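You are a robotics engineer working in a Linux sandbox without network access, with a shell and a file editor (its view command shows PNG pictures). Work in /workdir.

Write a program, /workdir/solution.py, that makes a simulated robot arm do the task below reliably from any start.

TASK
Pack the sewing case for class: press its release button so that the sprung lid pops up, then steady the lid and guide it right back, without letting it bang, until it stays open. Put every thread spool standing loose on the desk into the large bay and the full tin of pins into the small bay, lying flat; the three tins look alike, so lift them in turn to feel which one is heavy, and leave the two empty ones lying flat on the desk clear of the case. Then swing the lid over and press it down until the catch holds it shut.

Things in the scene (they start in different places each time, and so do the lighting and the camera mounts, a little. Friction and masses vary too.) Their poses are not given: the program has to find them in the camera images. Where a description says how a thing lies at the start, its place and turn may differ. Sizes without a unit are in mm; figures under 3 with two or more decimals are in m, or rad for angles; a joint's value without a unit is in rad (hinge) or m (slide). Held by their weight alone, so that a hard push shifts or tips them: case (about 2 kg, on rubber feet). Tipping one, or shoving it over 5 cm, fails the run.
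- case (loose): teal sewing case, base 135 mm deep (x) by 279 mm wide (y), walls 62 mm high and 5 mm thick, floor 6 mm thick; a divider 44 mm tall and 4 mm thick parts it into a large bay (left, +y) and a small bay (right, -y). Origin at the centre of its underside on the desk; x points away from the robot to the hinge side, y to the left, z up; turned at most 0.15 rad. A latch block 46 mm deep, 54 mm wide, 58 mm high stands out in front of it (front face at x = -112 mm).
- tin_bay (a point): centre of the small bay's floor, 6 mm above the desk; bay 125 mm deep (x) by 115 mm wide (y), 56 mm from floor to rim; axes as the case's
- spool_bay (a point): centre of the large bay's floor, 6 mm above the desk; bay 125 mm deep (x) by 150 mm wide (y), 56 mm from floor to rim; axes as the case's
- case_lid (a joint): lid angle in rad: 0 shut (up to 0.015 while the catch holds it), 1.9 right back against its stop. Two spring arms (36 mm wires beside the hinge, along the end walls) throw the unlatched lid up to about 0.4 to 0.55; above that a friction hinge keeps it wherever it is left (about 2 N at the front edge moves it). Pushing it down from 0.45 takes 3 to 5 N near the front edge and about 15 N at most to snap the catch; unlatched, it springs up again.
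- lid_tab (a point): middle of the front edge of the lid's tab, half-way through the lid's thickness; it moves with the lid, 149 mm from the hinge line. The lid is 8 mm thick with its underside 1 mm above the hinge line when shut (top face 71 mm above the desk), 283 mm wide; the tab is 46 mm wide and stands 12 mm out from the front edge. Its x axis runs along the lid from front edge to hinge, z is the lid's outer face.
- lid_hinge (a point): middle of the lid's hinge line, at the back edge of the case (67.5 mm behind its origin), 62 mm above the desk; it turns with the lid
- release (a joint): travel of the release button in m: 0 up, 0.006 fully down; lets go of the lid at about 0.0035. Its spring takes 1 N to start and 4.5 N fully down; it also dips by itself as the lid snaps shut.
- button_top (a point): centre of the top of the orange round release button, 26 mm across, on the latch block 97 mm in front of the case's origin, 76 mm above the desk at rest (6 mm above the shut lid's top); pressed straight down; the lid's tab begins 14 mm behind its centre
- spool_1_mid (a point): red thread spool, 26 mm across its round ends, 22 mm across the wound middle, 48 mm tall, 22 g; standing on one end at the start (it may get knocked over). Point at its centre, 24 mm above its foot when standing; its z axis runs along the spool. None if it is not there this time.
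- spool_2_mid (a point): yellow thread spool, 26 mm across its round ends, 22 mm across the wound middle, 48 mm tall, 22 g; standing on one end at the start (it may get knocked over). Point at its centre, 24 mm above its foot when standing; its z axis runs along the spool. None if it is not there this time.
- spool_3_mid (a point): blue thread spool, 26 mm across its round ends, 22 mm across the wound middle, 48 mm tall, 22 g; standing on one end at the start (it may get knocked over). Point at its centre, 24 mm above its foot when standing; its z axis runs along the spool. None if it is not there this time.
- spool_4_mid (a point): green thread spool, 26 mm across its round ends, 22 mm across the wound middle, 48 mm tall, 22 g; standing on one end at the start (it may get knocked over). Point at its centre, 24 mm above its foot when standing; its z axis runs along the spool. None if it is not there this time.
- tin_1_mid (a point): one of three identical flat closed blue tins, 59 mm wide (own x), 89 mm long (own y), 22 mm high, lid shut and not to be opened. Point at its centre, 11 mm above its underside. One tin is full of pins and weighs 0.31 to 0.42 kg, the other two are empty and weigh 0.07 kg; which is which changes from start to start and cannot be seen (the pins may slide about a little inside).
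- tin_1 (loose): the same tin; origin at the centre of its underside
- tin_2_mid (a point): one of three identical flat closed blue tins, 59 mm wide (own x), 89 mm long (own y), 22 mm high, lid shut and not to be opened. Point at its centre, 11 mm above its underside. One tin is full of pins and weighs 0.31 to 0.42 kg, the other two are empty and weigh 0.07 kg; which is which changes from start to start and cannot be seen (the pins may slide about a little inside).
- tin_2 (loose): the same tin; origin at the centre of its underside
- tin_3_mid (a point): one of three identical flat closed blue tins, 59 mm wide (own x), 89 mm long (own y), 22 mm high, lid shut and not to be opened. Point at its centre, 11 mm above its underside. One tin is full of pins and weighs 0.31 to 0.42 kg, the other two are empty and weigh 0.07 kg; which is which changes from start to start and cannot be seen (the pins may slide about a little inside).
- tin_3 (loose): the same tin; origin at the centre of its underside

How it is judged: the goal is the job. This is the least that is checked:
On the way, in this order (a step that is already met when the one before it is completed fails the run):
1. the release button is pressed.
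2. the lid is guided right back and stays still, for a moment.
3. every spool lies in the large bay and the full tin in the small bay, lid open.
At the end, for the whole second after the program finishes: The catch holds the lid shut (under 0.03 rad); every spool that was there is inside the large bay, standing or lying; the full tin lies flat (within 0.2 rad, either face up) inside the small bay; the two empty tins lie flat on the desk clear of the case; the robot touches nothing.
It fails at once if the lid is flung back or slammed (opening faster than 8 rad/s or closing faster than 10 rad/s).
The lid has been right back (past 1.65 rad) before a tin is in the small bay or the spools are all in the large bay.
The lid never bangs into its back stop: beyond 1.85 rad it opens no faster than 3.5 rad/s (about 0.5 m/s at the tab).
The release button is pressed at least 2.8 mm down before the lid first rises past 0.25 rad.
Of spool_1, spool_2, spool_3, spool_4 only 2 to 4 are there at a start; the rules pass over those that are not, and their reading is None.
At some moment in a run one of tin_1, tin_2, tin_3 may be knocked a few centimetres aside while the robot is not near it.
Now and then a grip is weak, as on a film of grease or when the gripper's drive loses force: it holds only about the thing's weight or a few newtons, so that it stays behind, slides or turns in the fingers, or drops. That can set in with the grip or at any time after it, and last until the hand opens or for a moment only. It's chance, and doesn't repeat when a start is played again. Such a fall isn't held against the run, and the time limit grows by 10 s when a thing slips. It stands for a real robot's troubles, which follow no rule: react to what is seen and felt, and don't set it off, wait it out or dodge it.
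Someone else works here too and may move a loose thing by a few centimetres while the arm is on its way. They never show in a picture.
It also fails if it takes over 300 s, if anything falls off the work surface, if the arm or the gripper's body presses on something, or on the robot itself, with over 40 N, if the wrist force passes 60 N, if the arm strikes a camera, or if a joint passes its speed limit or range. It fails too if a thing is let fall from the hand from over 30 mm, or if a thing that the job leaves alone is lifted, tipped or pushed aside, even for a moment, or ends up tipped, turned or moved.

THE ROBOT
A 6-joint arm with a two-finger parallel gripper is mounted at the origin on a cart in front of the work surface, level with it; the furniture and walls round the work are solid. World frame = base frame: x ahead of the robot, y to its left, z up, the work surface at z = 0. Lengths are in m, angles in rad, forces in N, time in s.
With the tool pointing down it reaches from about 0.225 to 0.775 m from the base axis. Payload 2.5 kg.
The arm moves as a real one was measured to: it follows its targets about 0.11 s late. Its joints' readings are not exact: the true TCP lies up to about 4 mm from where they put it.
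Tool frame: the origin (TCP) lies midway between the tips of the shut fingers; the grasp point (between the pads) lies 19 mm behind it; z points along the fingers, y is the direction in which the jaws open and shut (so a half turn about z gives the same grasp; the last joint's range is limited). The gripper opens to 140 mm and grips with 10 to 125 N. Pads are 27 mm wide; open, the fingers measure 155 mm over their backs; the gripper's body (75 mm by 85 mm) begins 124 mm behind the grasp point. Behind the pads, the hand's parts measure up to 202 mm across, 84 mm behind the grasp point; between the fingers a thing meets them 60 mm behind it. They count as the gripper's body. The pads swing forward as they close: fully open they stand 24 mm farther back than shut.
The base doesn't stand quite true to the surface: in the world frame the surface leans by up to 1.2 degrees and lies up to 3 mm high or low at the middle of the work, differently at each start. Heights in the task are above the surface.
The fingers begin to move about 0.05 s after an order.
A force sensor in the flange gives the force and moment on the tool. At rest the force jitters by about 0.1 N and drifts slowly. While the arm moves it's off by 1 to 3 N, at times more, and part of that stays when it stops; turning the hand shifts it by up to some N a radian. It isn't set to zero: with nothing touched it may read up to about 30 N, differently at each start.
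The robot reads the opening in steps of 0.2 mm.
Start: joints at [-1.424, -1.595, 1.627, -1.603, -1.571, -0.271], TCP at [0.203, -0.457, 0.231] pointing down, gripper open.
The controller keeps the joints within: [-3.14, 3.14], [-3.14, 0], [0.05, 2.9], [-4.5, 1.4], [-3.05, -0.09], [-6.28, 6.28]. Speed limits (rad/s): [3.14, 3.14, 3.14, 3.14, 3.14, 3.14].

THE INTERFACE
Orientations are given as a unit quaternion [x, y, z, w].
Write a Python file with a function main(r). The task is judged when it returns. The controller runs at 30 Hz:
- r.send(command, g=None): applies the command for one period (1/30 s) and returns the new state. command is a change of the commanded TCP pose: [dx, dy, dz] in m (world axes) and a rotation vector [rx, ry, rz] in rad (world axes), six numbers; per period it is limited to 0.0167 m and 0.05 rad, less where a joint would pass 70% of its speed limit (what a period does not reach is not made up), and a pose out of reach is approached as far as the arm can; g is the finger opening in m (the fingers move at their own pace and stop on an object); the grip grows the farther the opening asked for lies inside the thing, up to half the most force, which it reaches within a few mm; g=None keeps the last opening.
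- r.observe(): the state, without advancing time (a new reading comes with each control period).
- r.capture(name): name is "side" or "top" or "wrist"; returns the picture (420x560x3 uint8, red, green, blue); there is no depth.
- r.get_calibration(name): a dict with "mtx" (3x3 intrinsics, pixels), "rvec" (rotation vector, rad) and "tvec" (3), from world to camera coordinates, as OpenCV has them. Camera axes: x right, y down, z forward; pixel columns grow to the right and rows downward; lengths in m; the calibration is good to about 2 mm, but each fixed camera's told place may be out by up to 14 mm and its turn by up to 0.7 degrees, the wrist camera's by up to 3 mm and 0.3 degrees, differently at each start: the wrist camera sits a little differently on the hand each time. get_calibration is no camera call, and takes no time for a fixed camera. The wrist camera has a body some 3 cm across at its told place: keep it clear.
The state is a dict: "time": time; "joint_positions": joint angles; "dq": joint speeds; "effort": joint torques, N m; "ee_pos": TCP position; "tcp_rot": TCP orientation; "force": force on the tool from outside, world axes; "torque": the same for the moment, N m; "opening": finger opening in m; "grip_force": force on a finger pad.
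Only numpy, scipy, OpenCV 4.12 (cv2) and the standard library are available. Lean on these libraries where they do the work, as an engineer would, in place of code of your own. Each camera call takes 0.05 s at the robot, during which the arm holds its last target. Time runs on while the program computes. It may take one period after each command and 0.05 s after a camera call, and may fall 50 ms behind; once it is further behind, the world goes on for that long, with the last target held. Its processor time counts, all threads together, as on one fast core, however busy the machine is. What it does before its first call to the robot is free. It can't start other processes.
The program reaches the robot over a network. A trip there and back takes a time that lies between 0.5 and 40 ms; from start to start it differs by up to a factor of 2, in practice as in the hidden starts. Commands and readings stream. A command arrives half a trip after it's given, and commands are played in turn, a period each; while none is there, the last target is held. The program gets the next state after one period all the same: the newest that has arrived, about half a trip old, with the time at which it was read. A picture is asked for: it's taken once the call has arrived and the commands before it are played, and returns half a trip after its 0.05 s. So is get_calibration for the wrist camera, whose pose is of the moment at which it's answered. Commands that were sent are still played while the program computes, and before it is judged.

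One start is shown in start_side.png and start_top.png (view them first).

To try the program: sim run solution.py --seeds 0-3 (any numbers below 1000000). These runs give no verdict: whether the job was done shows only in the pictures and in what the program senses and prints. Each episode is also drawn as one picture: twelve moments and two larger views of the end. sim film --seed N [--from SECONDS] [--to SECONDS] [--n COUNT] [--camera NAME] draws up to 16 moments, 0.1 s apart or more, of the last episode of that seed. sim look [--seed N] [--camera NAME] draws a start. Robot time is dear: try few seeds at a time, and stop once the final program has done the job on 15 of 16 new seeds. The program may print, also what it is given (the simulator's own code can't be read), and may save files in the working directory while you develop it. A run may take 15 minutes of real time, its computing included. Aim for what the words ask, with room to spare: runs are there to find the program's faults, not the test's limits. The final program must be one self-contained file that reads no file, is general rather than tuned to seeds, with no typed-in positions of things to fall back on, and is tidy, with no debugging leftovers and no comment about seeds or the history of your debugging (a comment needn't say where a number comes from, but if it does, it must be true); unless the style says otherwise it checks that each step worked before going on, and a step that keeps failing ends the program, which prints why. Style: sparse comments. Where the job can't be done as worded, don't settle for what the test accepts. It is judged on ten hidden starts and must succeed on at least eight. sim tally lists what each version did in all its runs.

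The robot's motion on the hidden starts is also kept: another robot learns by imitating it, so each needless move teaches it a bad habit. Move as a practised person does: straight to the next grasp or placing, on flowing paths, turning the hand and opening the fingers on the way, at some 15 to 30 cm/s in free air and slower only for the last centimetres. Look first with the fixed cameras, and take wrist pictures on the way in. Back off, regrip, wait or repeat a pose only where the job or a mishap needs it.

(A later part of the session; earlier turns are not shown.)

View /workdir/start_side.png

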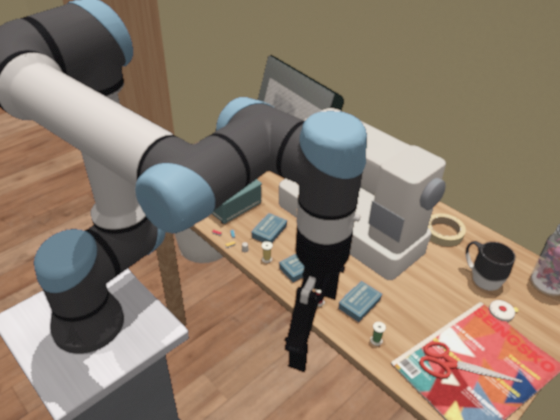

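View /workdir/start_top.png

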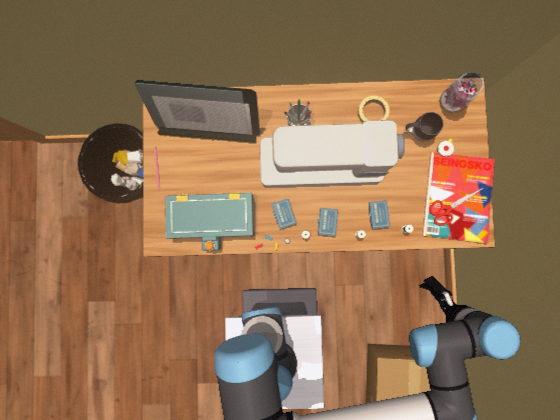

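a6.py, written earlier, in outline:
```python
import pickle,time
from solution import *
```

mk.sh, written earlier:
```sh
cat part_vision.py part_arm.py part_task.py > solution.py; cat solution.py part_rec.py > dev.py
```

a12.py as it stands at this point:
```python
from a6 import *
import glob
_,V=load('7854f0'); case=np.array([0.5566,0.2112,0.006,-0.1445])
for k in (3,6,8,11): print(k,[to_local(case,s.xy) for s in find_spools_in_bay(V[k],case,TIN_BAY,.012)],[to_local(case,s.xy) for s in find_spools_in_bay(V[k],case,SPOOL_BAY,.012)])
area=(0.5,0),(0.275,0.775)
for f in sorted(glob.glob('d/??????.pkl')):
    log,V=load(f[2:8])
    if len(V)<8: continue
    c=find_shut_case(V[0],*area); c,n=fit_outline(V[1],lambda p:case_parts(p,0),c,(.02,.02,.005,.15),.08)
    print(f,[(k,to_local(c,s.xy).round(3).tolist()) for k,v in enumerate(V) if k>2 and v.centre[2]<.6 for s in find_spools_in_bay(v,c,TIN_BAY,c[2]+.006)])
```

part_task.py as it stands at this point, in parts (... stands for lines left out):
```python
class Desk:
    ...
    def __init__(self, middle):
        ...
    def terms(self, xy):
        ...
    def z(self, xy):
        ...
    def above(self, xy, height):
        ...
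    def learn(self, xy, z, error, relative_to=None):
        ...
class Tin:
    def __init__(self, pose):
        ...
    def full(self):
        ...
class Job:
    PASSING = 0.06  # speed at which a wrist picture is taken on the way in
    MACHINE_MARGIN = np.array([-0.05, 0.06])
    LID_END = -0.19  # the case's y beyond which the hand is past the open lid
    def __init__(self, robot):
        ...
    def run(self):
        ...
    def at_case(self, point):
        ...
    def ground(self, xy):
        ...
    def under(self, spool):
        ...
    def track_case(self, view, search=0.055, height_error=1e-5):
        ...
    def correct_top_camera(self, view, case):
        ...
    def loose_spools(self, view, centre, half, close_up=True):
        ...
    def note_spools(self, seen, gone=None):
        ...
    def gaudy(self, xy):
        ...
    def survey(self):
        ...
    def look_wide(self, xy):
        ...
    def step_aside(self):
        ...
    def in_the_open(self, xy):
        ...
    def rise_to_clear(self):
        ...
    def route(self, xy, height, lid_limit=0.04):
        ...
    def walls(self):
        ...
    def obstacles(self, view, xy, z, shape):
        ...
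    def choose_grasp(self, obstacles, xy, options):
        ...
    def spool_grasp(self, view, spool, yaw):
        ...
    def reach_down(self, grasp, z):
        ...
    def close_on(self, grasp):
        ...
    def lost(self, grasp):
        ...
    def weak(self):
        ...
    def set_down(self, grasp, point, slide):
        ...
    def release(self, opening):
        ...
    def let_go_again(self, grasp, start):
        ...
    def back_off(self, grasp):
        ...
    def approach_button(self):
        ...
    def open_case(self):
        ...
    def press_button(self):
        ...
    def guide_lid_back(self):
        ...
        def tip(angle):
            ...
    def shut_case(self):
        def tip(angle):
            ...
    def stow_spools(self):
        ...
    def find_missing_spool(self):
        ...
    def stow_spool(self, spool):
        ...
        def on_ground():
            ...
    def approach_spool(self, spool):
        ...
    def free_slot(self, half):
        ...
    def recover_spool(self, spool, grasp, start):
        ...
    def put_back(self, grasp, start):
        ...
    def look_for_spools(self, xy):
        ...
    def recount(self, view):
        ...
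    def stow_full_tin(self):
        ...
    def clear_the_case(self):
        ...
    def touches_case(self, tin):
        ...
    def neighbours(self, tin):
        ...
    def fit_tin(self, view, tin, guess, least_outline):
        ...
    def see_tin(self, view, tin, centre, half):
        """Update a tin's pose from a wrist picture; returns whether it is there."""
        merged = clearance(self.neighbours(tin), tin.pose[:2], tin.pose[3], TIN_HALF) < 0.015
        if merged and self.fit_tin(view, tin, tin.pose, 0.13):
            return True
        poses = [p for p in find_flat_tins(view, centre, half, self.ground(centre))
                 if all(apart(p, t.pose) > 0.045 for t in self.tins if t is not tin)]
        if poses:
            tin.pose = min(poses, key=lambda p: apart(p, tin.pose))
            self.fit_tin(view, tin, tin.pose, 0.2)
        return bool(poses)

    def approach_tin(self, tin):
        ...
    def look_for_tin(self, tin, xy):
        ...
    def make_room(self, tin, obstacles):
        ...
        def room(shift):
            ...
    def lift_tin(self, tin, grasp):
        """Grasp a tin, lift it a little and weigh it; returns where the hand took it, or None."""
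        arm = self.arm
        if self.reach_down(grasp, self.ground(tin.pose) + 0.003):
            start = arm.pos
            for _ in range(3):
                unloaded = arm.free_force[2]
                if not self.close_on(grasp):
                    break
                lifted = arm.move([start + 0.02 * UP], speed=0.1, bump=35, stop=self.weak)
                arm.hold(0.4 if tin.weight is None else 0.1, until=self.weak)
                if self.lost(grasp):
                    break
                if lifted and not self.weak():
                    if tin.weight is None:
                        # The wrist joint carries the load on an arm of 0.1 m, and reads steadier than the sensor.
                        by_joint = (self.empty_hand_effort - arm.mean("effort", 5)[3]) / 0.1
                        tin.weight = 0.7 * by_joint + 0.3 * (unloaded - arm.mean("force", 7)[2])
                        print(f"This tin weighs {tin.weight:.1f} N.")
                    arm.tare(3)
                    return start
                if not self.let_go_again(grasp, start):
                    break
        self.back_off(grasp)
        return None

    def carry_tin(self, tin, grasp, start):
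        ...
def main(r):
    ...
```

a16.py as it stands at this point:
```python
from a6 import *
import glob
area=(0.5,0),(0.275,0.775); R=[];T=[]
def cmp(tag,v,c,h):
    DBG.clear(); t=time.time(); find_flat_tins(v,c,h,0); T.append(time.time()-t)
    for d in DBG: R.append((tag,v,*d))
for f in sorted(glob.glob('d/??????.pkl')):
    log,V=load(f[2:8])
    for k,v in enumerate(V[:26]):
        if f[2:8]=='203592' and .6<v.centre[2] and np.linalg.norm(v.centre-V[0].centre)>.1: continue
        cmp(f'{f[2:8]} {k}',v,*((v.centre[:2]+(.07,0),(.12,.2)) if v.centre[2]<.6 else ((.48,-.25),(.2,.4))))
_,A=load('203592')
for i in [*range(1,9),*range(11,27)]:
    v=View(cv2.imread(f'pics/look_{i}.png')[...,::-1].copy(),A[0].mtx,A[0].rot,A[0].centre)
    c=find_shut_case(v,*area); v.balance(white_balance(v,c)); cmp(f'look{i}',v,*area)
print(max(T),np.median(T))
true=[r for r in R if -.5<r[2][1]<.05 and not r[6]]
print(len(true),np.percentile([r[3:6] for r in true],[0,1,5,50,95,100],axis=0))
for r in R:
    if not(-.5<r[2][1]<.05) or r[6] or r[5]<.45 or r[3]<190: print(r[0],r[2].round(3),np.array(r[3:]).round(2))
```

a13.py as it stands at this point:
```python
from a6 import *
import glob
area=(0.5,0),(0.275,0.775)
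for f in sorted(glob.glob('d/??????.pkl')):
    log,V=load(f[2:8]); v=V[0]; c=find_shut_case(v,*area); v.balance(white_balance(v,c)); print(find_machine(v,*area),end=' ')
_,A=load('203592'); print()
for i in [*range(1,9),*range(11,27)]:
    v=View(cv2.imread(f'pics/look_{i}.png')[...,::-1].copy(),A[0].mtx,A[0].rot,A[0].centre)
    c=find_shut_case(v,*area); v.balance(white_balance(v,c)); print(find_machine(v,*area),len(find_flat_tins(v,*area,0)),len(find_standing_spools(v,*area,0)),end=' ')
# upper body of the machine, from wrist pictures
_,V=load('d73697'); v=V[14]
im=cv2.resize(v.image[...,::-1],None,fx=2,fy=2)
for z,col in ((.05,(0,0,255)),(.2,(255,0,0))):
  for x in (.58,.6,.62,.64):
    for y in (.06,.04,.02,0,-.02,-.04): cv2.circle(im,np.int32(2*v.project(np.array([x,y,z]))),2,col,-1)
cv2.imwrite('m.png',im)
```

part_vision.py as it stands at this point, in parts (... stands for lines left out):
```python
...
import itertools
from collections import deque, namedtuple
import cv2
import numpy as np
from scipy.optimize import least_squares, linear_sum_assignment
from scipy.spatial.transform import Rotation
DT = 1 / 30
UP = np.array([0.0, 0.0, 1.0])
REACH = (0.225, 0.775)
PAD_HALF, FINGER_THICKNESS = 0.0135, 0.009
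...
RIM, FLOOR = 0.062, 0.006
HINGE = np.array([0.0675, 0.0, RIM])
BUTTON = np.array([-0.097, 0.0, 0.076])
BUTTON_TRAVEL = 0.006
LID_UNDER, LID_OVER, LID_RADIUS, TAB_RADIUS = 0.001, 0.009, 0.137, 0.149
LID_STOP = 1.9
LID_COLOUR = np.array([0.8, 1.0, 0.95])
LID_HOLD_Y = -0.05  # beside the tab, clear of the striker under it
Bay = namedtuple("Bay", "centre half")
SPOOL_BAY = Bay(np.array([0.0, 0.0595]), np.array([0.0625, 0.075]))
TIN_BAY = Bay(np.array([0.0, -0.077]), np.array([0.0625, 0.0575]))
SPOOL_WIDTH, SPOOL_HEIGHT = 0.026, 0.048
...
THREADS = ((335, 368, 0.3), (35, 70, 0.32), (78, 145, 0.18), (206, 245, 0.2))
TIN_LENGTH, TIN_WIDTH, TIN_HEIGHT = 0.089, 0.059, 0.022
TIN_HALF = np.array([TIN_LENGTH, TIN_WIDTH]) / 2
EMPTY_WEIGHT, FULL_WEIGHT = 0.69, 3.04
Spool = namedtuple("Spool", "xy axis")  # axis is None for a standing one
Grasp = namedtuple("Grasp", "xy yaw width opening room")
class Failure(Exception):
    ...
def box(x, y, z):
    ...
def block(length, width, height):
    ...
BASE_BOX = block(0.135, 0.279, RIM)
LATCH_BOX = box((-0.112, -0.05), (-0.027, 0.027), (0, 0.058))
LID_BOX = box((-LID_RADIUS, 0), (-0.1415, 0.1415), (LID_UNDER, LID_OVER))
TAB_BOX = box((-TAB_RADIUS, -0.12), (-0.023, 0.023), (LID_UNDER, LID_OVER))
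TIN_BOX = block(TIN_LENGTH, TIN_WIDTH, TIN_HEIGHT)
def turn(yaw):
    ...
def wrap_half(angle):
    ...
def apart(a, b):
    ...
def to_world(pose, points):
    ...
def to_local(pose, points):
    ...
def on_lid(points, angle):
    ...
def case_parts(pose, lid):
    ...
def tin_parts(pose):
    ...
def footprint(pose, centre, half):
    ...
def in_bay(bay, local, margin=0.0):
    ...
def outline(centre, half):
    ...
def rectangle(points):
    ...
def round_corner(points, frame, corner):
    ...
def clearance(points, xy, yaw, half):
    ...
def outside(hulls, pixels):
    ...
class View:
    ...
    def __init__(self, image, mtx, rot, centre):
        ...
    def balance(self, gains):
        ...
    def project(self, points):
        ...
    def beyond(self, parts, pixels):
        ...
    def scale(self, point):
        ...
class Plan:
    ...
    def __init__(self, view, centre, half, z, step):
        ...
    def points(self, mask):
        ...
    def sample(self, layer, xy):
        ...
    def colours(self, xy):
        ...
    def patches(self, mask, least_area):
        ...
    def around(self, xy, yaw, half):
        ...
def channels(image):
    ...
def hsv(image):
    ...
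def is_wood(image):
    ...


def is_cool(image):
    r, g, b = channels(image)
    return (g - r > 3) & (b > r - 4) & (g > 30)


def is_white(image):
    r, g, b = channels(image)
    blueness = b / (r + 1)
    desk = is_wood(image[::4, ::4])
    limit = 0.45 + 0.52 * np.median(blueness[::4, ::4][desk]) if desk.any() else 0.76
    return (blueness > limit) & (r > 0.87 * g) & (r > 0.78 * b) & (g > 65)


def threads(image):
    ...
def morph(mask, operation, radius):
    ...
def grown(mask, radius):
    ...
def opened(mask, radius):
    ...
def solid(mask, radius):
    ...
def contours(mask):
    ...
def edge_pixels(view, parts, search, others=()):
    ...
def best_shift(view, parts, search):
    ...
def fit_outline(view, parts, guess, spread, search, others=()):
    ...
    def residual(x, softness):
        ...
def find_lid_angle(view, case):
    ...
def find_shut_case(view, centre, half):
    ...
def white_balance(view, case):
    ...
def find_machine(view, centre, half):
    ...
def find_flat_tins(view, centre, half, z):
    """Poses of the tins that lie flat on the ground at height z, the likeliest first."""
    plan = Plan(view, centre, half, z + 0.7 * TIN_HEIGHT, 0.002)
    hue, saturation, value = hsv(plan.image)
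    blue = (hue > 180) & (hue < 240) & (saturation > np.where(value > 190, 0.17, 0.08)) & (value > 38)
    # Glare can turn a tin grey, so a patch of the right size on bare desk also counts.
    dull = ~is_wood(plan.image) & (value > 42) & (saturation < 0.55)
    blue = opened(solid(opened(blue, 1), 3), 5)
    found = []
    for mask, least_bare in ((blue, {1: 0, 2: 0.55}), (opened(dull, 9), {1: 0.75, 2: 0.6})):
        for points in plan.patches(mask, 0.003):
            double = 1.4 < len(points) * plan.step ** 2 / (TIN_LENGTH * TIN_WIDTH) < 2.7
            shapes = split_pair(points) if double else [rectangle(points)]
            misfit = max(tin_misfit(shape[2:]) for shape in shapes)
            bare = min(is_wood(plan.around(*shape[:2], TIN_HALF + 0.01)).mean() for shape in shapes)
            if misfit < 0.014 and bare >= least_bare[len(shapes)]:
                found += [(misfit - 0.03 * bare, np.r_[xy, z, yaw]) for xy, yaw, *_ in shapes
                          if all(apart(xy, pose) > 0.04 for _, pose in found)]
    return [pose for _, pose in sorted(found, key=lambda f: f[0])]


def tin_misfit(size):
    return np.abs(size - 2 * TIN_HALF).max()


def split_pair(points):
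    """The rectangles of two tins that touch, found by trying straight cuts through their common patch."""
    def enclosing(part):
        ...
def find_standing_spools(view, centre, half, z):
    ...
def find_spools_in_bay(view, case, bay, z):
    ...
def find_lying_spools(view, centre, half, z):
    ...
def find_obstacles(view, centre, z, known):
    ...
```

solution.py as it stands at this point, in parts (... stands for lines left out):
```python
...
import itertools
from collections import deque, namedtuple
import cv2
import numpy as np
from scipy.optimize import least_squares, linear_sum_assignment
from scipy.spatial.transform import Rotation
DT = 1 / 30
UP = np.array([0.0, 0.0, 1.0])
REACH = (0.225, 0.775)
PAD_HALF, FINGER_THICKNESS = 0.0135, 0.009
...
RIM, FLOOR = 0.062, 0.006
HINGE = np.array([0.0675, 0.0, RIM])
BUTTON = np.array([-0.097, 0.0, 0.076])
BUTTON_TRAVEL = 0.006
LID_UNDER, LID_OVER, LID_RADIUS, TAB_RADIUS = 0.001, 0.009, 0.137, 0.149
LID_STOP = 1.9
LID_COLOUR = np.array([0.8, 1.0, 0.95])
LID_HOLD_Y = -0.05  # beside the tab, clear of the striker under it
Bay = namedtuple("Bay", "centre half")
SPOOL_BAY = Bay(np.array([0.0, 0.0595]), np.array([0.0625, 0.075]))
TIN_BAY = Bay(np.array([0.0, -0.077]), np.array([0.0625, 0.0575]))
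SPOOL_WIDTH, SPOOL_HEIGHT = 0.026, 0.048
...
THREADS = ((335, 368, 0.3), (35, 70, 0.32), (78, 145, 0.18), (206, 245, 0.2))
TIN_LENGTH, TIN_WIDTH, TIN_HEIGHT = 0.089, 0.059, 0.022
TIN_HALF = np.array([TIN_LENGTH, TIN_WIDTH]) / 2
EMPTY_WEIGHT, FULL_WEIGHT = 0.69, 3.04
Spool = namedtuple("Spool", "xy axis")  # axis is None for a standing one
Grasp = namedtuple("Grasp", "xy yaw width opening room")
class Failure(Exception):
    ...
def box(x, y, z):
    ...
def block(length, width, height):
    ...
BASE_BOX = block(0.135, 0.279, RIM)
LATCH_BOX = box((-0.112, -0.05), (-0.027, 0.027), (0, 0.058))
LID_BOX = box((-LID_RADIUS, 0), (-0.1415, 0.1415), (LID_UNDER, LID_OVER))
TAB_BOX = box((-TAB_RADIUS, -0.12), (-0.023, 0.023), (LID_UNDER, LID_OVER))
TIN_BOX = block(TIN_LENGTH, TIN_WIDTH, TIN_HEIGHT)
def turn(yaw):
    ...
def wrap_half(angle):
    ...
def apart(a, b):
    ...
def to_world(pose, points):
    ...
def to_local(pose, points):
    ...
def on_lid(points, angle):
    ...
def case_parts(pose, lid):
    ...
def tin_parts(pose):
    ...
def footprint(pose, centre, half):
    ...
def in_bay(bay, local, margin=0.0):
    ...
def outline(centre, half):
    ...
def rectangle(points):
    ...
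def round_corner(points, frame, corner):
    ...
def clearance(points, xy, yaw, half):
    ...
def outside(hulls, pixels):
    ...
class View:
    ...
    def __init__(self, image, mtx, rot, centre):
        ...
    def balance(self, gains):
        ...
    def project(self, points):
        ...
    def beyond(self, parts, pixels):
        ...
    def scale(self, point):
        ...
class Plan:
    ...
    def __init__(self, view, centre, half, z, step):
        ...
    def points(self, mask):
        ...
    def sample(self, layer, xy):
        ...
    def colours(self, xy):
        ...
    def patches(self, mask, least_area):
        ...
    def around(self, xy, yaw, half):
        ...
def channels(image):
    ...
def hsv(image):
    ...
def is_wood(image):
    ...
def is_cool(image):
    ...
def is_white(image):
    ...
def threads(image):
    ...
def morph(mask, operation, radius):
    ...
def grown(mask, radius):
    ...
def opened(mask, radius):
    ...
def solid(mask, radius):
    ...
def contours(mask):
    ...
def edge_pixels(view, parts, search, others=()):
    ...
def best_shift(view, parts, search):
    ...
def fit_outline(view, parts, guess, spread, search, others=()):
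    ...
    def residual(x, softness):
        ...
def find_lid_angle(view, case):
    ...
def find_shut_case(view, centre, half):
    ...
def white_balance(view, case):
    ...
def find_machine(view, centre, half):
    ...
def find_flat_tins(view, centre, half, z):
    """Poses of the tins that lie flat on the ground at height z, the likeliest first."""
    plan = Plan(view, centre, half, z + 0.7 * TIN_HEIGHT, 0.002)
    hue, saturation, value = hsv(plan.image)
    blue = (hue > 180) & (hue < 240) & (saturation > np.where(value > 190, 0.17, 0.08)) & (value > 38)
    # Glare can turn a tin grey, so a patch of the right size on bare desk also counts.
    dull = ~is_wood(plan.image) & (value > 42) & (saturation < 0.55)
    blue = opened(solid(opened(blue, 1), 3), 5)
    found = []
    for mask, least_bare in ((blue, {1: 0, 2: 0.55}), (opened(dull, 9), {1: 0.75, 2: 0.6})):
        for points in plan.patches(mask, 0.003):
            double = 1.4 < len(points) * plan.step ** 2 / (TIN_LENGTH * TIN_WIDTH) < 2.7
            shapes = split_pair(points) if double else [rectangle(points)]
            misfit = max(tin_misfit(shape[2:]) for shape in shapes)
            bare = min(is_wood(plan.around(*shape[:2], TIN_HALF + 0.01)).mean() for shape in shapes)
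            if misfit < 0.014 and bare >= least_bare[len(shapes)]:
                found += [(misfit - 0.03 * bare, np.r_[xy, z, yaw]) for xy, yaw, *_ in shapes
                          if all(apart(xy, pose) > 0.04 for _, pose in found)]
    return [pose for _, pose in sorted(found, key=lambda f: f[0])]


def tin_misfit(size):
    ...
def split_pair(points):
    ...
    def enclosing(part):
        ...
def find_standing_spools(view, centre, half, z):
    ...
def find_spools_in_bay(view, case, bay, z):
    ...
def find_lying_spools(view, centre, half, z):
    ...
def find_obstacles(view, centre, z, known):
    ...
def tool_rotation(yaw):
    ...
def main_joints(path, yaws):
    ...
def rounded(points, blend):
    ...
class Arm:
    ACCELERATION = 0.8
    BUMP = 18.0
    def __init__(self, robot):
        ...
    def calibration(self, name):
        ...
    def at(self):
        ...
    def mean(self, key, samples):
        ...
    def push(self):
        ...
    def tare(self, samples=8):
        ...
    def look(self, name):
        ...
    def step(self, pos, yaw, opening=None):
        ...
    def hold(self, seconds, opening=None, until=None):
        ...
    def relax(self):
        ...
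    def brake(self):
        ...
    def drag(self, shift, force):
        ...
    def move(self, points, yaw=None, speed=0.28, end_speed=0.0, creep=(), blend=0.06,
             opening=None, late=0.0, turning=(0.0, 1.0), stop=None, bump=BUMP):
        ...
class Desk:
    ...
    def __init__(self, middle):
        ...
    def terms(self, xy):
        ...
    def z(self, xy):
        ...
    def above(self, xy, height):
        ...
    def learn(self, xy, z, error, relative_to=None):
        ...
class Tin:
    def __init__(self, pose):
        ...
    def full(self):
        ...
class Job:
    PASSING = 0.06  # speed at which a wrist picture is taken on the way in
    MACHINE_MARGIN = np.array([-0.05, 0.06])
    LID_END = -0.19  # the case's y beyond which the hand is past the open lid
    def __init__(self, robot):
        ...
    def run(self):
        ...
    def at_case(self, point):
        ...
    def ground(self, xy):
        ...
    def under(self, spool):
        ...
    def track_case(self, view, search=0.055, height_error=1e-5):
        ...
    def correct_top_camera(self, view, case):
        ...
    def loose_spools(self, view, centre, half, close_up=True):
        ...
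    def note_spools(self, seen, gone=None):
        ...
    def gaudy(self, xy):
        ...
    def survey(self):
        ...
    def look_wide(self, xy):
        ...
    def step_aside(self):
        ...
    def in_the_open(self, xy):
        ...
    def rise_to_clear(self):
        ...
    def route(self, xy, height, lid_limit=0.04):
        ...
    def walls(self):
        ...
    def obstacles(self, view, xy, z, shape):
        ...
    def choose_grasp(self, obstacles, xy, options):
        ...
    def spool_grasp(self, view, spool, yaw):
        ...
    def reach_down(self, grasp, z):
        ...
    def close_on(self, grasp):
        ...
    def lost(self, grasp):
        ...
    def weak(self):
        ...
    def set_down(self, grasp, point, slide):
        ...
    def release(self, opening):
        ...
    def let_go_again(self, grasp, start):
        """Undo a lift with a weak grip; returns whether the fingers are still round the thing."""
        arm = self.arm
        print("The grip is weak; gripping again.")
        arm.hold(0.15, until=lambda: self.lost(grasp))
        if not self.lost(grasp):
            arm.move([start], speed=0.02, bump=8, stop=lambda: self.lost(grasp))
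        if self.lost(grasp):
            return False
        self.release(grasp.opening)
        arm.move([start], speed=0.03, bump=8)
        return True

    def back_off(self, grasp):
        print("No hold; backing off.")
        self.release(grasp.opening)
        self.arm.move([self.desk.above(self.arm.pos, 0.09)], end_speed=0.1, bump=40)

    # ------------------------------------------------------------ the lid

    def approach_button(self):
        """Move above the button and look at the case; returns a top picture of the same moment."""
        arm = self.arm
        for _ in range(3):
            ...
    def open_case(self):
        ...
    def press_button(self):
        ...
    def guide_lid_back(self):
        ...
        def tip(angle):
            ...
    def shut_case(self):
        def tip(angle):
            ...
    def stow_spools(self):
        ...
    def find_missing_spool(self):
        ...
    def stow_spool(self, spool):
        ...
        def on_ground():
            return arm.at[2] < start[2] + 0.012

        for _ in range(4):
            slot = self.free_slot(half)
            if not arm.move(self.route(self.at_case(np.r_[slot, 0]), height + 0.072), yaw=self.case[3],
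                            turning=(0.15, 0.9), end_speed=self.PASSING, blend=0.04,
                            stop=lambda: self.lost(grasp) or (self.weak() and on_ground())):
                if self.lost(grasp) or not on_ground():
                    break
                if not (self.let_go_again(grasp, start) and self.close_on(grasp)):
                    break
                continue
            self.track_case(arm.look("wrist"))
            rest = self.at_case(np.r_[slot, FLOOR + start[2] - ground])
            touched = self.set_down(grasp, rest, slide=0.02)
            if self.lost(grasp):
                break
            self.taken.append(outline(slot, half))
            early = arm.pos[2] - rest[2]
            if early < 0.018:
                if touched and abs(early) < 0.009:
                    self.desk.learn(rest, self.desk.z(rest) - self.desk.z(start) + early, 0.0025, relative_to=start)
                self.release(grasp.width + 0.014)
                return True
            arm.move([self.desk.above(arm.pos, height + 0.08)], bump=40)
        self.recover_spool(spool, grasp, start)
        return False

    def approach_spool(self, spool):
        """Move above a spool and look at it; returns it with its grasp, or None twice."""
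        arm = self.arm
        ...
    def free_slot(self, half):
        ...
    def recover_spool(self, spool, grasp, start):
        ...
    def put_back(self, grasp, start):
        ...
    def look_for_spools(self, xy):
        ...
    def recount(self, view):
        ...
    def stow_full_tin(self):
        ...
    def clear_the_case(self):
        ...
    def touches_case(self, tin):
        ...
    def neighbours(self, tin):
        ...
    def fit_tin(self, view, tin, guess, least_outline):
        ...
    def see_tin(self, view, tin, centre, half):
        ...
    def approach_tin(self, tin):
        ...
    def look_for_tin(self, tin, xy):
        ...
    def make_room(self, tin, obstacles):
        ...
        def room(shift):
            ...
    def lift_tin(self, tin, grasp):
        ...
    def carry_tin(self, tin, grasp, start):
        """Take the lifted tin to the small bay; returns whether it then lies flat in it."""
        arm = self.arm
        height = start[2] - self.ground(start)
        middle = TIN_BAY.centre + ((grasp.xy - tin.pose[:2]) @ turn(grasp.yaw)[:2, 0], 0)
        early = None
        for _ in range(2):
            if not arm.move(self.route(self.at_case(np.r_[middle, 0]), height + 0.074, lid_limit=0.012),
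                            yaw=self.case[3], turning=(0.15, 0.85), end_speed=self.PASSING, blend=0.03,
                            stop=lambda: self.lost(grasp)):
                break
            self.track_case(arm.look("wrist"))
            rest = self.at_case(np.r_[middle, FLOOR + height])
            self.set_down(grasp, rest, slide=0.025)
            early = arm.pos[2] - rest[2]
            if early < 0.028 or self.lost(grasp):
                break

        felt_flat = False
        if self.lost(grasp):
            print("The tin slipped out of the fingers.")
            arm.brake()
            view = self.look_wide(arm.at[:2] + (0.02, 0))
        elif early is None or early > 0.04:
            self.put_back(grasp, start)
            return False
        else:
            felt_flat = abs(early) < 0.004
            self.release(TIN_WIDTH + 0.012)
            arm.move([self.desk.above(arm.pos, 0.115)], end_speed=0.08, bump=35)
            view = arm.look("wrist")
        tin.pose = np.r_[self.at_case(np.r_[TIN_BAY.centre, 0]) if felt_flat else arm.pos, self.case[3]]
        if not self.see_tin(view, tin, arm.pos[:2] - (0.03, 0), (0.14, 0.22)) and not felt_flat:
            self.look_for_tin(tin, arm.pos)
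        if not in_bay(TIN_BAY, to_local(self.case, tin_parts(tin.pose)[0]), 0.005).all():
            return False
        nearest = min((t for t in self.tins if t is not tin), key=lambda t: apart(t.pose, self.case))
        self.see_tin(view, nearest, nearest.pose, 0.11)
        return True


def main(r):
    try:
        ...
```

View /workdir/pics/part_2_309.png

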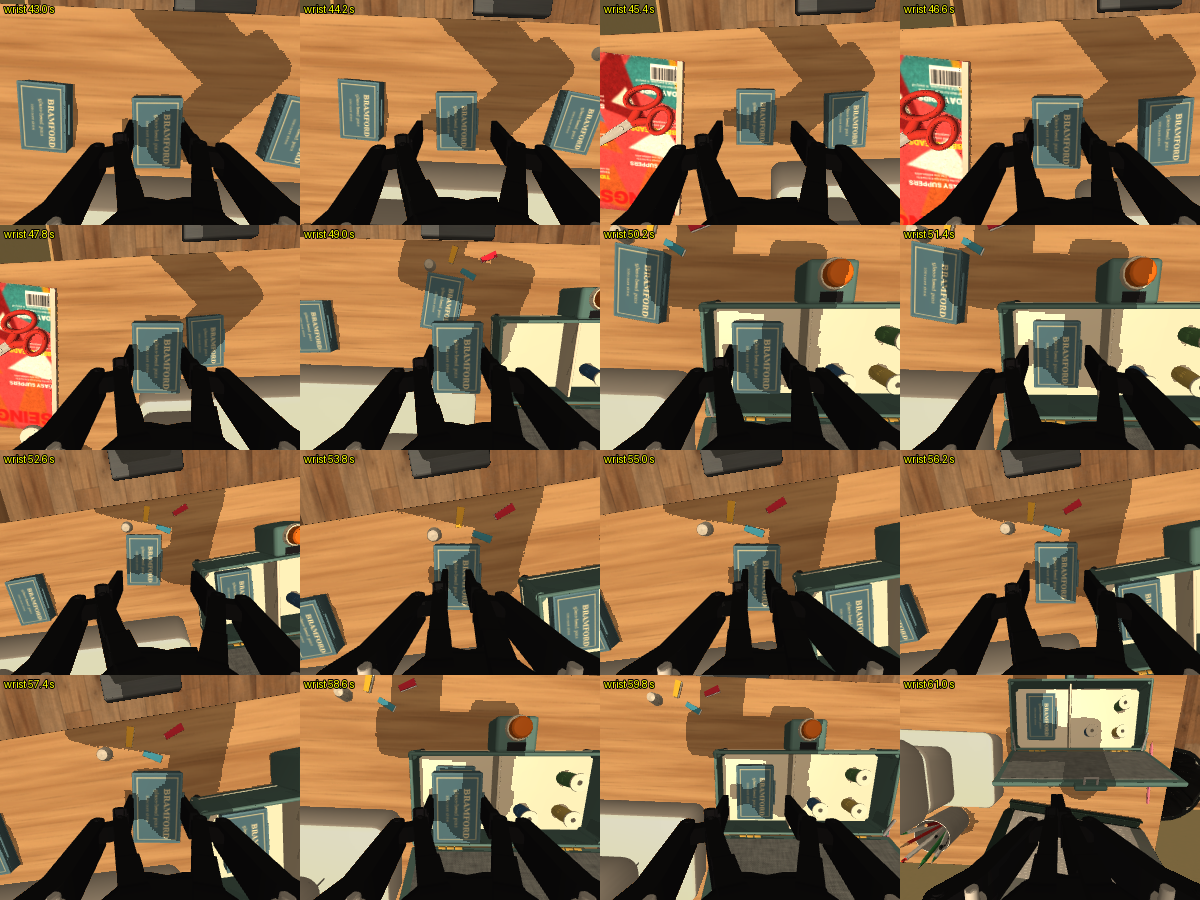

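```bash
cd /workdir; python3 - <<'E'
from a6 import *
import glob
ims=[]
for f in sorted(glob.glob('d/??????.pkl')):
    log,V=load(f[2:8]); W=[(k,v) for k,v in enumerate(V) if v.centre[2]<.6]
    if len(W)<6 or max(l[3]['opening']*(l[3]['grip_force']>40) for l in log)<.05 or f[2:8] in('f187fa','9d7a6d'): continue
    k,v=W[-2]; c=v.centre[:2]+(.074,0)
    p=Plan(v,c,.09,.0214,.002); h,s,val=hsv(p.image); print(f[2:8],k,find_flat_tins(v,c,.09,.006),np.percentile(h[32:58,37:53],[10,50,90]).round(),np.percentile(s[32:58,37:53],[10,50]).round(2),np.median(val[32:58,37:53]))
    blue=(h>180)&(h<240)&(s>np.where(val>190,.17,.08))&(val>38); m=opened(solid(opened(blue,1),3),5)
    ims.append(np.vstack([cv2.resize(x,(180,180)) for x in (p.image[...,::-1],np.uint8(np.dstack([blue*255,m*255,m*0])))]))
cv2.imwrite('m.png',np.hstack(ims))
E
python3 - <<'E'
s=open('part_task.py').read()
def rep(a,b):
    global s
    assert s.count(a)==1,a
    s=s.replace(a,b)
rep("arm.hold(0.4 if tin.weight is None else 0.1, until=self.weak)","arm.hold(0.4, until=self.weak)")
rep('''                    if tin.weight is None:
                        # The wrist joint carries the load on an arm of 0.1 m, and reads steadier than the sensor.
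                        by_joint = (self.empty_hand_effort - arm.mean("effort", 5)[3]) / 0.1
                        tin.weight = 0.7 * by_joint + 0.3 * (unloaded - arm.mean("force", 7)[2])
                        print(f"This tin weighs {tin.weight:.1f} N.")
''','''                    # The wrist joint carries the load on an arm of 0.1 m, and reads steadier than the sensor.
                    by_joint = (self.empty_hand_effort - arm.mean("effort", 5)[3]) / 0.1
                    tin.weight = 0.7 * by_joint + 0.3 * (unloaded - arm.mean("force", 7)[2])
                    print(f"This tin weighs {tin.weight:.1f} N.")
''')
open('part_task.py','w').write(s)
E
sh mk.sh; sim run dev.py --seeds 309 2>&1 | tail -32
```

View /workdir/m.png

```text
203592 20 [array([ 0.4991,  0.1338,  0.006 , -0.0255])] [ 81. 194. 198.] [0.09 0.26] 128.0
2365ba 17 [array([ 0.5048,  0.1335,  0.006 , -0.177 ])] [122. 194. 196.] [0.09 0.26] 138.0
2f00a5 19 [array([0.496 , 0.1536, 0.006 , 0.0567])] [ 83. 195. 198.] [0.08 0.25] 113.0
464177 18 [array([ 0.4763,  0.1895,  0.006 , -0.1701])] [ 71. 192. 197.] [0.08 0.19] 90.0
4a8e00 16 [array([0.4853, 0.1919, 0.006 , 0.1504])] [120. 193. 197.] [0.09 0.23] 140.0
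958193 15 [array([0.4983, 0.1675, 0.006 , 0.0797])] [ 72. 196. 199.] [0.07 0.26] 90.0
bbd74b 19 [array([0.5544, 0.0998, 0.006 , 0.092 ])] [ 37. 191. 196.] [0.08 0.18] 145.0
d1c418 18 [array([ 0.4867,  0.1414,  0.006 , -0.1642])] [149. 197. 199.] [0.08 0.29] 142.0
d73697 16 [array([ 0.5301,  0.1683,  0.006 , -0.0051])] [ 31.  34. 196.] [0.17 0.19] 121.0
e0386e 21 [] [ 28.  42. 193.] [0.08 0.18] 150.5
f6c953 17 [array([0.5787, 0.1408, 0.006 , 0.1009])] [ 85. 195. 198.] [0.07 0.26] 119.5
    This tin weighs 0.7 N.
      41.8 set_down early 0.8 True
    This tin weighs 3.9 N.
      49.3 set_down early -0.5 True
      45.2-50.2 carry_tin -> False
    The tin is hemmed in; sliding it into the open.
      51.1-53.4 make_room -> True
      54.0 Grasp(xy=array([0.472 , 0.0026]), yaw=np.float64(-0.15363518228785097), width=0.059, opening=0.06899999999999999, room=np.float64(0.004434335208637417))
    This tin weighs 0.7 N.
      56.5 set_down early 1.3 True
      57.9-57.9 see_tin -> False
      57.9-58.8 look_wide -> 
      60.1-60.1 see_tin -> False
      60.1-61.0 look_wide -> 
      61.0-61.0 see_tin -> False
      61.0-62.6 step_aside -> None
      64.0-64.0 see_tin -> False
      64.0-64.8 look_wide -> 
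      64.8-64.8 see_tin -> False
      64.8-66.5 step_aside -> None
      67.8-67.8 see_tin -> False
      67.8-68.7 look_wide -> 
      68.7-68.7 see_tin -> False
      68.7-70.3 step_aside -> None
      71.7-71.7 see_tin -> False
      71.7-72.6 look_wide -> 
      72.6-72.6 see_tin -> False
      72.6-74.2 step_aside -> None
    Stopped: a tin is never where it was last seen
    grip fell at [17.8]
seed 309 drawn, picture: /workdir/pics/film_47_309.png
1 run
```

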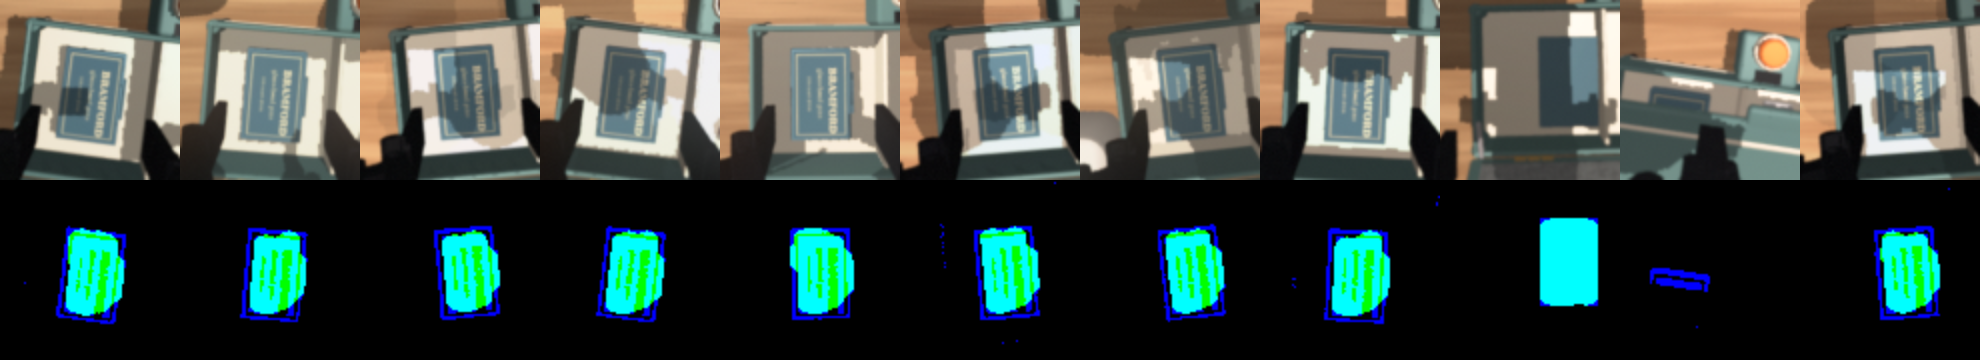

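```bash
cd /workdir; cp solution.py prev.py; python3 - <<'E'
s=open('part_vision.py').read()
def rep(a,b):
    global s
    assert s.count(a)==1,a
    s=s.replace(a,b)
rep("blue = opened(solid(opened(blue, 1), 3), 5)","blue = opened(solid(opened(solid(blue, 1), 2), 3), 5)")
open('part_vision.py','w').write(s)
s=open('part_task.py').read()
a=s.index("        felt_flat = False\n"); b=s.index("        nearest = min((t for t in self.tins if t is not tin)")
s=s[:a]+'''        if self.lost(grasp):
            print("The tin slipped out of the fingers.")
            arm.brake()
            tin.pose = np.r_[arm.at, self.case[3]]
            self.look_for_tin(tin, tin.pose)
            return self.lies_in_bay(tin)
        if early is None or early > 0.04:
            self.put_back(grasp, start)
            return False
        self.release(TIN_WIDTH + 0.012)
        arm.move([self.desk.above(arm.pos, 0.115)], end_speed=0.08, bump=35)
        view = arm.look("wrist")
        tin.pose = np.r_[self.at_case(np.r_[TIN_BAY.centre, 0]), self.case[3]]
        felt_flat = abs(early) < 0.004
        if not self.see_tin(view, tin, tin.pose, 0.08) and not felt_flat:
            raise Failure("the full tin does not lie flat in its bay")
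'''+s[b:]
rep('''        self.see_tin(view, nearest, nearest.pose, 0.11)
        return True
''','''        self.see_tin(view, nearest, nearest.pose, 0.11)
        return self.lies_in_bay(tin)

    def lies_in_bay(self, tin):
        return in_bay(TIN_BAY, to_local(self.case, tin_parts(tin.pose)[0]), 0.005).all()
''')
open('part_task.py','w').write(s)
E
sh mk.sh; cat > a17.py <<'E'
from a6 import *
import glob,prev
area=(0.5,0),(0.275,0.775); bad=[]; n=0; D=[]
def cmp(tag,v,c,h):
    global n
    a=find_flat_tins(v,c,h,0); b=prev.find_flat_tins(v,c,h,0); n+=len(a)
    for A,B,col in ((a,b,(0,200,0)),(b,a,(0,0,255))):
        for s in A:
            if not any(apart(s,q)<.005 and abs(wrap_half(s[3]-q[3]))<.1 for q in B):
                im=cv2.resize(Plan(v,s,.07,.0154,.001).image[...,::-1],None,fx=1,fy=1); cv2.putText(im,tag,(2,12),0,.4,col)
                cv2.polylines(im,[np.int32((tin_parts(s)[0][[0,2,6,4],:2]-s[:2])[:,::-1]*1000+70)],True,col); bad.append(im)
for f in sorted(glob.glob('d/??????.pkl')):
    log,V=load(f[2:8])
    for k,v in enumerate(V[:26]):
        if f[2:8]=='203592' and .6<v.centre[2] and np.linalg.norm(v.centre-V[0].centre)>.1: continue
        cmp(f'{f[2:8]} {k}',v,*((v.centre[:2]+(.07,0),(.12,.12)) if v.centre[2]<.6 else ((.48,-.25),(.2,.4))))
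_,A=load('203592')
for i in [*range(1,9),*range(11,27)]:
    v=View(cv2.imread(f'pics/look_{i}.png')[...,::-1].copy(),A[0].mtx,A[0].rot,A[0].centre)
    c=find_shut_case(v,*area); v.balance(white_balance(v,c)); cmp(f'look{i}',v,*area)
print(n,len(bad)); bad=bad[:120]
while len(bad)%12: bad.append(bad[0]*0)
cv2.imwrite('m.png',np.vstack([np.hstack(bad[i:i+12]) for i in range(0,len(bad),12)]))
E
python3 a13.py | tail -1; python3 a17.py
```

View /workdir/m.png

```text
[0.561 0.013] 3 2 [0.597 0.037] 3 3 [0.589 0.029] 3 3 [0.585 0.021] 3 2 [0.561 0.041] 3 4 [0.577 0.029] 3 3 [0.577 0.029] 3 4 [0.593 0.049] 3 3 [0.573 0.037] 3 3 [0.577 0.009] 3 4 [0.585 0.049] 3 3 [0.553 0.021] 3 3 [0.569 0.029] 3 4 [0.593 0.021] 3 3 [0.565 0.029] 3 2 [0.577 0.021] 4 2 [0.581 0.017] 3 4 [0.593 0.025] 3 4 [0.573 0.013] 3 2 [0.577 0.033] 3 3 [0.581 0.041] 3 3 [0.553 0.033] 3 3 [0.553 0.021] 3 4 [0.577 0.041] 3 4 471 123
```

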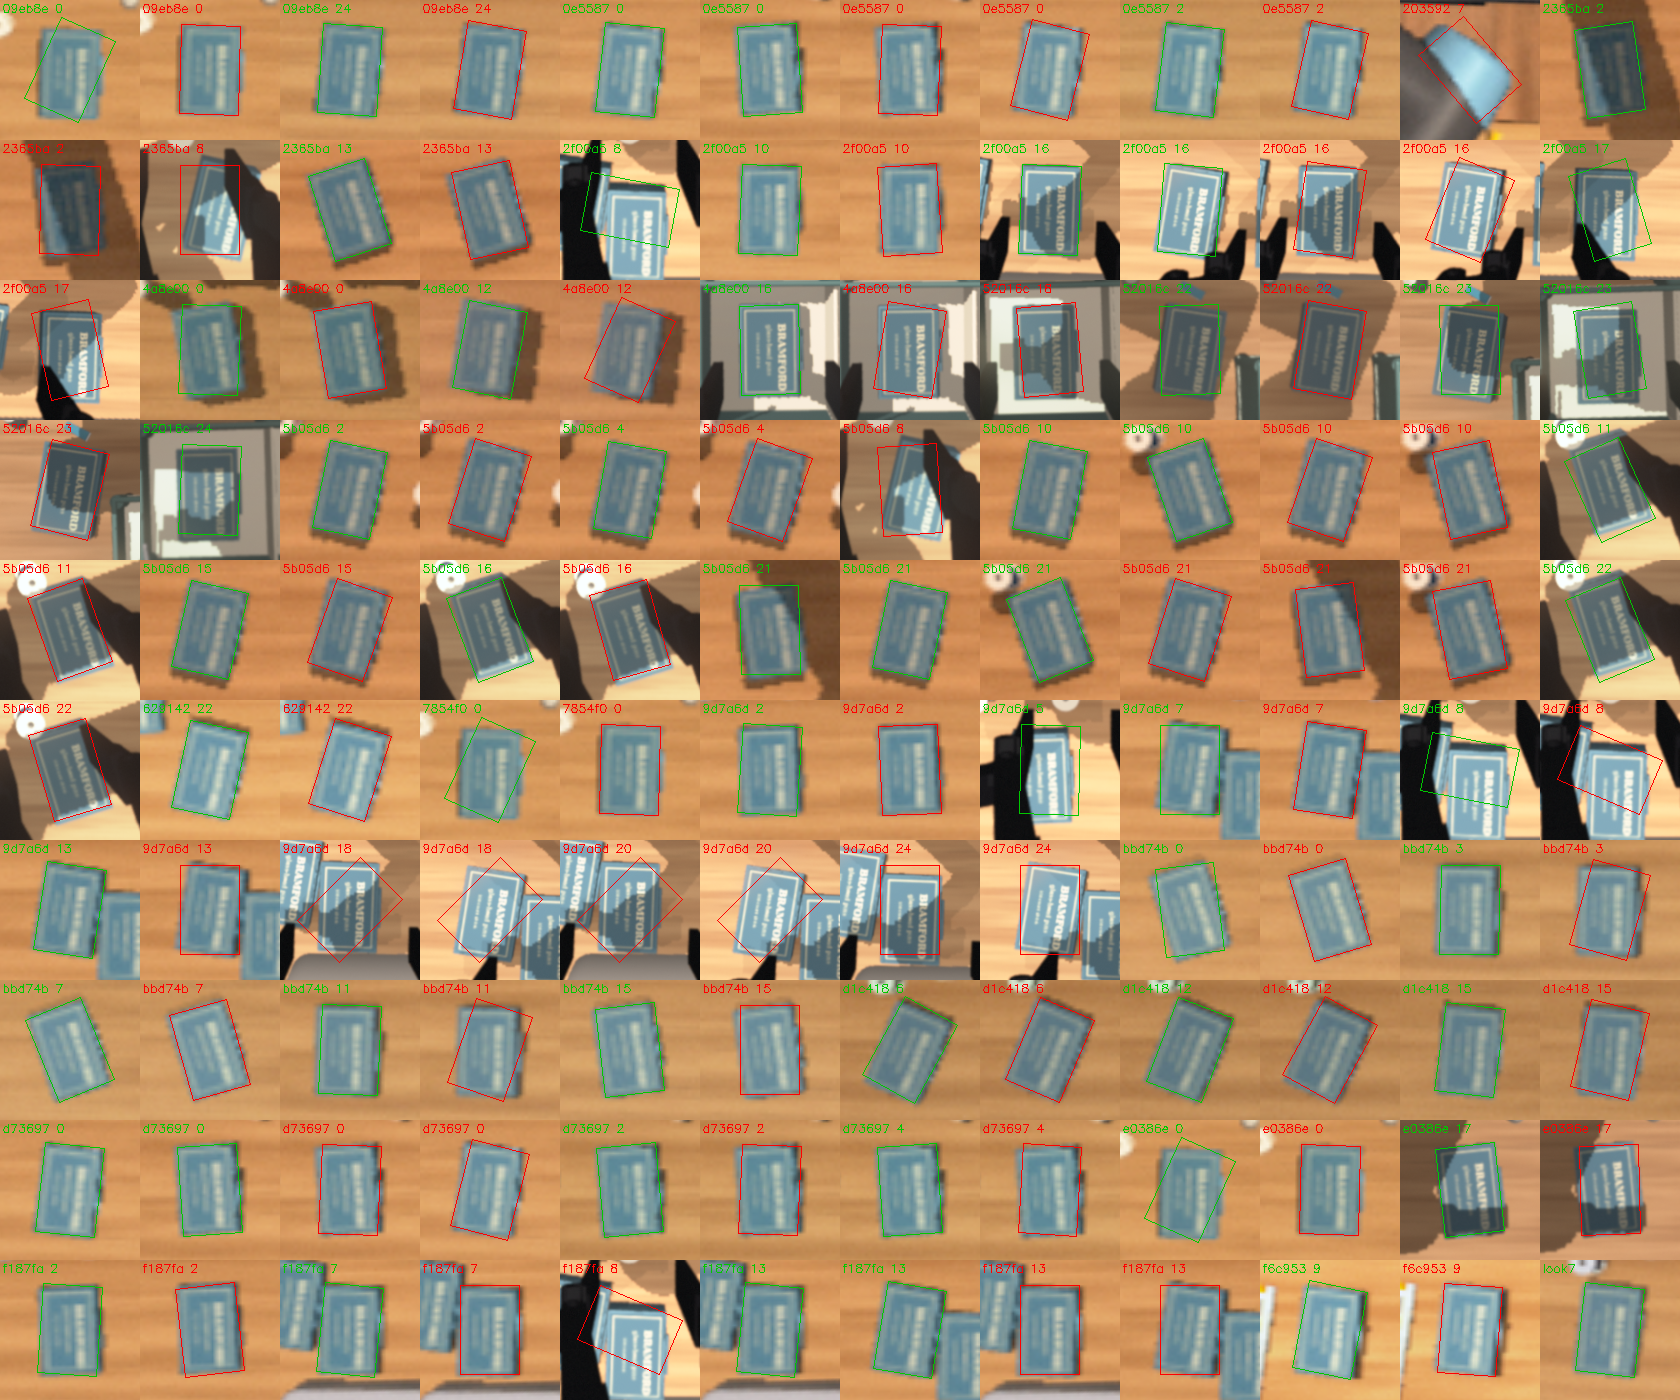

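```bash
cd /workdir; python3 - <<'E'
s=open('part_vision.py').read()
def rep(a,b):
    global s
    assert s.count(a)==1,a
    s=s.replace(a,b)
rep('''    hue, saturation, value = hsv(plan.image)
    blue = (hue > 180) & (hue < 240) & (saturation > np.where(value > 190, 0.17, 0.08)) & (value > 38)
''','''    _, saturation, value = hsv(plan.image)
''')
rep("    blue = opened(solid(opened(solid(blue, 1), 2), 3), 5)\n","    blue = tin_patches(is_blue(plan.image, 180))\n")
rep('''def is_white(''','''def is_blue(image, least_hue):
    hue, saturation, value = hsv(image)
    return (hue > least_hue) & (hue < 240) & (saturation > np.where(value > 190, 0.17, 0.08)) & (value > 38)


def is_white(''')
rep('''def tin_misfit(''','''def find_tins_in_bay(view, case, z):
    """Poses of tins that lie flat on the small bay's floor at height z, where shade may turn them green."""
    plan = Plan(view, to_world(case, np.r_[TIN_BAY.centre, 0]), 0.085, z + 0.9 * TIN_HEIGHT, 0.002)
    mask = is_blue(plan.image, 125)
    mask[mask] = in_bay(TIN_BAY, to_local(case, plan.points(mask)), -0.003)
    shapes = map(rectangle, plan.patches(tin_patches(mask), 0.003))
    return [np.r_[xy, z, yaw] for xy, yaw, *size in shapes if tin_misfit(size) < 0.014]


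def tin_patches(mask):
    """The mask with the tins' lettering filled in and thin strips taken out."""
    return opened(solid(opened(solid(mask, 1), 2), 3), 5)


def tin_misfit(''')
open('part_vision.py','w').write(s)
s=open('part_task.py').read()
rep('''        poses = [p for p in find_flat_tins(view, centre, half, self.ground(centre))
                 if all(apart(p, t.pose) > 0.045 for t in self.tins if t is not tin)]
''','''        poses = find_flat_tins(view, centre, half, self.ground(centre))
        if tin.full:
            poses += find_tins_in_bay(view, self.case, self.desk.z(self.case) + FLOOR)
        poses = [p for p in poses if all(apart(p, t.pose) > 0.045 for t in self.tins if t is not tin)]
''')
open('part_task.py','w').write(s)
E
sh mk.sh; python3 - <<'E'
from a6 import *
import glob
ims=[]
area=(0.5,0),(0.275,0.775)
for f in sorted(glob.glob('d/??????.pkl')):
    log,V=load(f[2:8]); W=[(k,v) for k,v in enumerate(V) if v.centre[2]<.6]
    if len(W)<6: continue
    case=find_shut_case(V[0],*area); case,_=fit_outline(W[0][1],lambda p:case_parts(p,0),case,(.02,.02,.005,.15),.08)
    out=[]
    for k,v in W[1:]:
        r=find_tins_in_bay(v,case,case[2]+.006)
        if r: out.append((k,to_local(case,r[0]).round(3).tolist(),round(r[0][3]-case[3],2)))
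    print(f[2:8],len(V),out)
log,V=load('52016c'); print([(k,round(v.centre[1],2),round(v.centre[2],2)) for k,v in enumerate(V)])
E
```

```text
09eb8e 27 []
203592 25 [(20, [0.0, -0.075], np.float64(0.01))]
2365ba 19 [(17, [-0.001, -0.074], np.float64(-0.01))]
2f00a5 21 [(19, [-0.001, -0.075], np.float64(-0.02))]
464177 20 [(18, [-0.001, -0.076], np.float64(-0.01))]
4a8e00 18 [(16, [-0.001, -0.076], np.float64(-0.02))]
52016c 35 [(18, [-0.001, -0.076], np.float64(0.02)), (23, [-0.002, -0.077], np.float64(0.01)), (24, [-0.002, -0.077], np.float64(-0.01)), (26, [-0.001, -0.076], np.float64(0.01)), (27, [-0.002, -0.077], np.float64(-0.02)), (29, [-0.001, -0.076], np.float64(0.0)), (30, [-0.002, -0.077], np.float64(-0.02)), (32, [-0.001, -0.076], np.float64(0.02)), (33, [-0.002, -0.077], np.float64(-0.02))]
5b05d6 54 []
629142 31 []
7854f0 12 []
958193 17 [(15, [-0.002, -0.076], np.float64(0.0))]
9d7a6d 26 []
bbd74b 21 [(19, [-0.0, -0.073], np.float64(-0.01))]
d1c418 20 [(18, [-0.002, -0.076], np.float64(0.01))]
d73697 18 [(16, [0.007, -0.05], np.float64(-0.0))]
e0386e 23 [(20, [-0.001, -0.075], np.float64(0.01))]
f187fa 17 []
f6c953 19 [(17, [-0.001, -0.074], np.float64(-0.03))]
[(0, np.float64(-0.08), np.float64(1.48)), (1, np.float64(0.16), np.float64(0.37)), (2, np.float64(-0.08), np.float64(1.48)), (3, np.float64(0.14), np.float64(0.41)), (4, np.float64(-0.08), np.float64(1.48)), (5, np.float64(-0.16), np.float64(0.34)), (6, np.float64(0.27), np.float64(0.34)), (7, np.float64(-0.08), np.float64(1.48)), (8, np.float64(-0.3), np.float64(0.34)), (9, np.float64(0.21), np.float64(0.34)), (10, np.float64(-0.08), np.float64(1.48)), (11, np.float64(-0.36), np.float64(0.34)), (12, np.float64(0.27), np.float64(0.34)), (13, np.float64(-0.08), np.float64(1.48)), (14, np.float64(-0.07), np.float64(0.32)), (15, np.float64(-0.26), np.float64(0.31)), (16, np.float64(-0.4), np.float64(0.31)), (17, np.float64(0.1), np.float64(0.31)), (18, np.float64(0.11), np.float64(0.33)), (19, np.float64(-0.03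), np.float64(0.32)), (20, np.float64(0.01), np.float64(0.31)), (21, np.float64(-0.07), np.float64(0.32)), (22, np.float64(-0.09), np.float64(0.4)), (23, np.float64(0.09), np.float64(0.32)), (24, np.float64(0.1), np.float64(0.41)), (25, np.float64(-0.08), np.float64(1.48)), (26, np.float64(0.11), np.float64(0.32)), (27, np.float64(0.11), np.float64(0.41)), (28, np.float64(-0.08), np.float64(1.48)), (29, np.float64(0.11), np.float64(0.32)), (30, np.float64(0.11), np.float64(0.41)), (31, np.float64(-0.08), np.float64(1.48)), (32, np.float64(0.12), np.float64(0.32)), (33, np.float64(0.11), np.float64(0.41)), (34, np.float64(-0.08), np.float64(1.48))]
```

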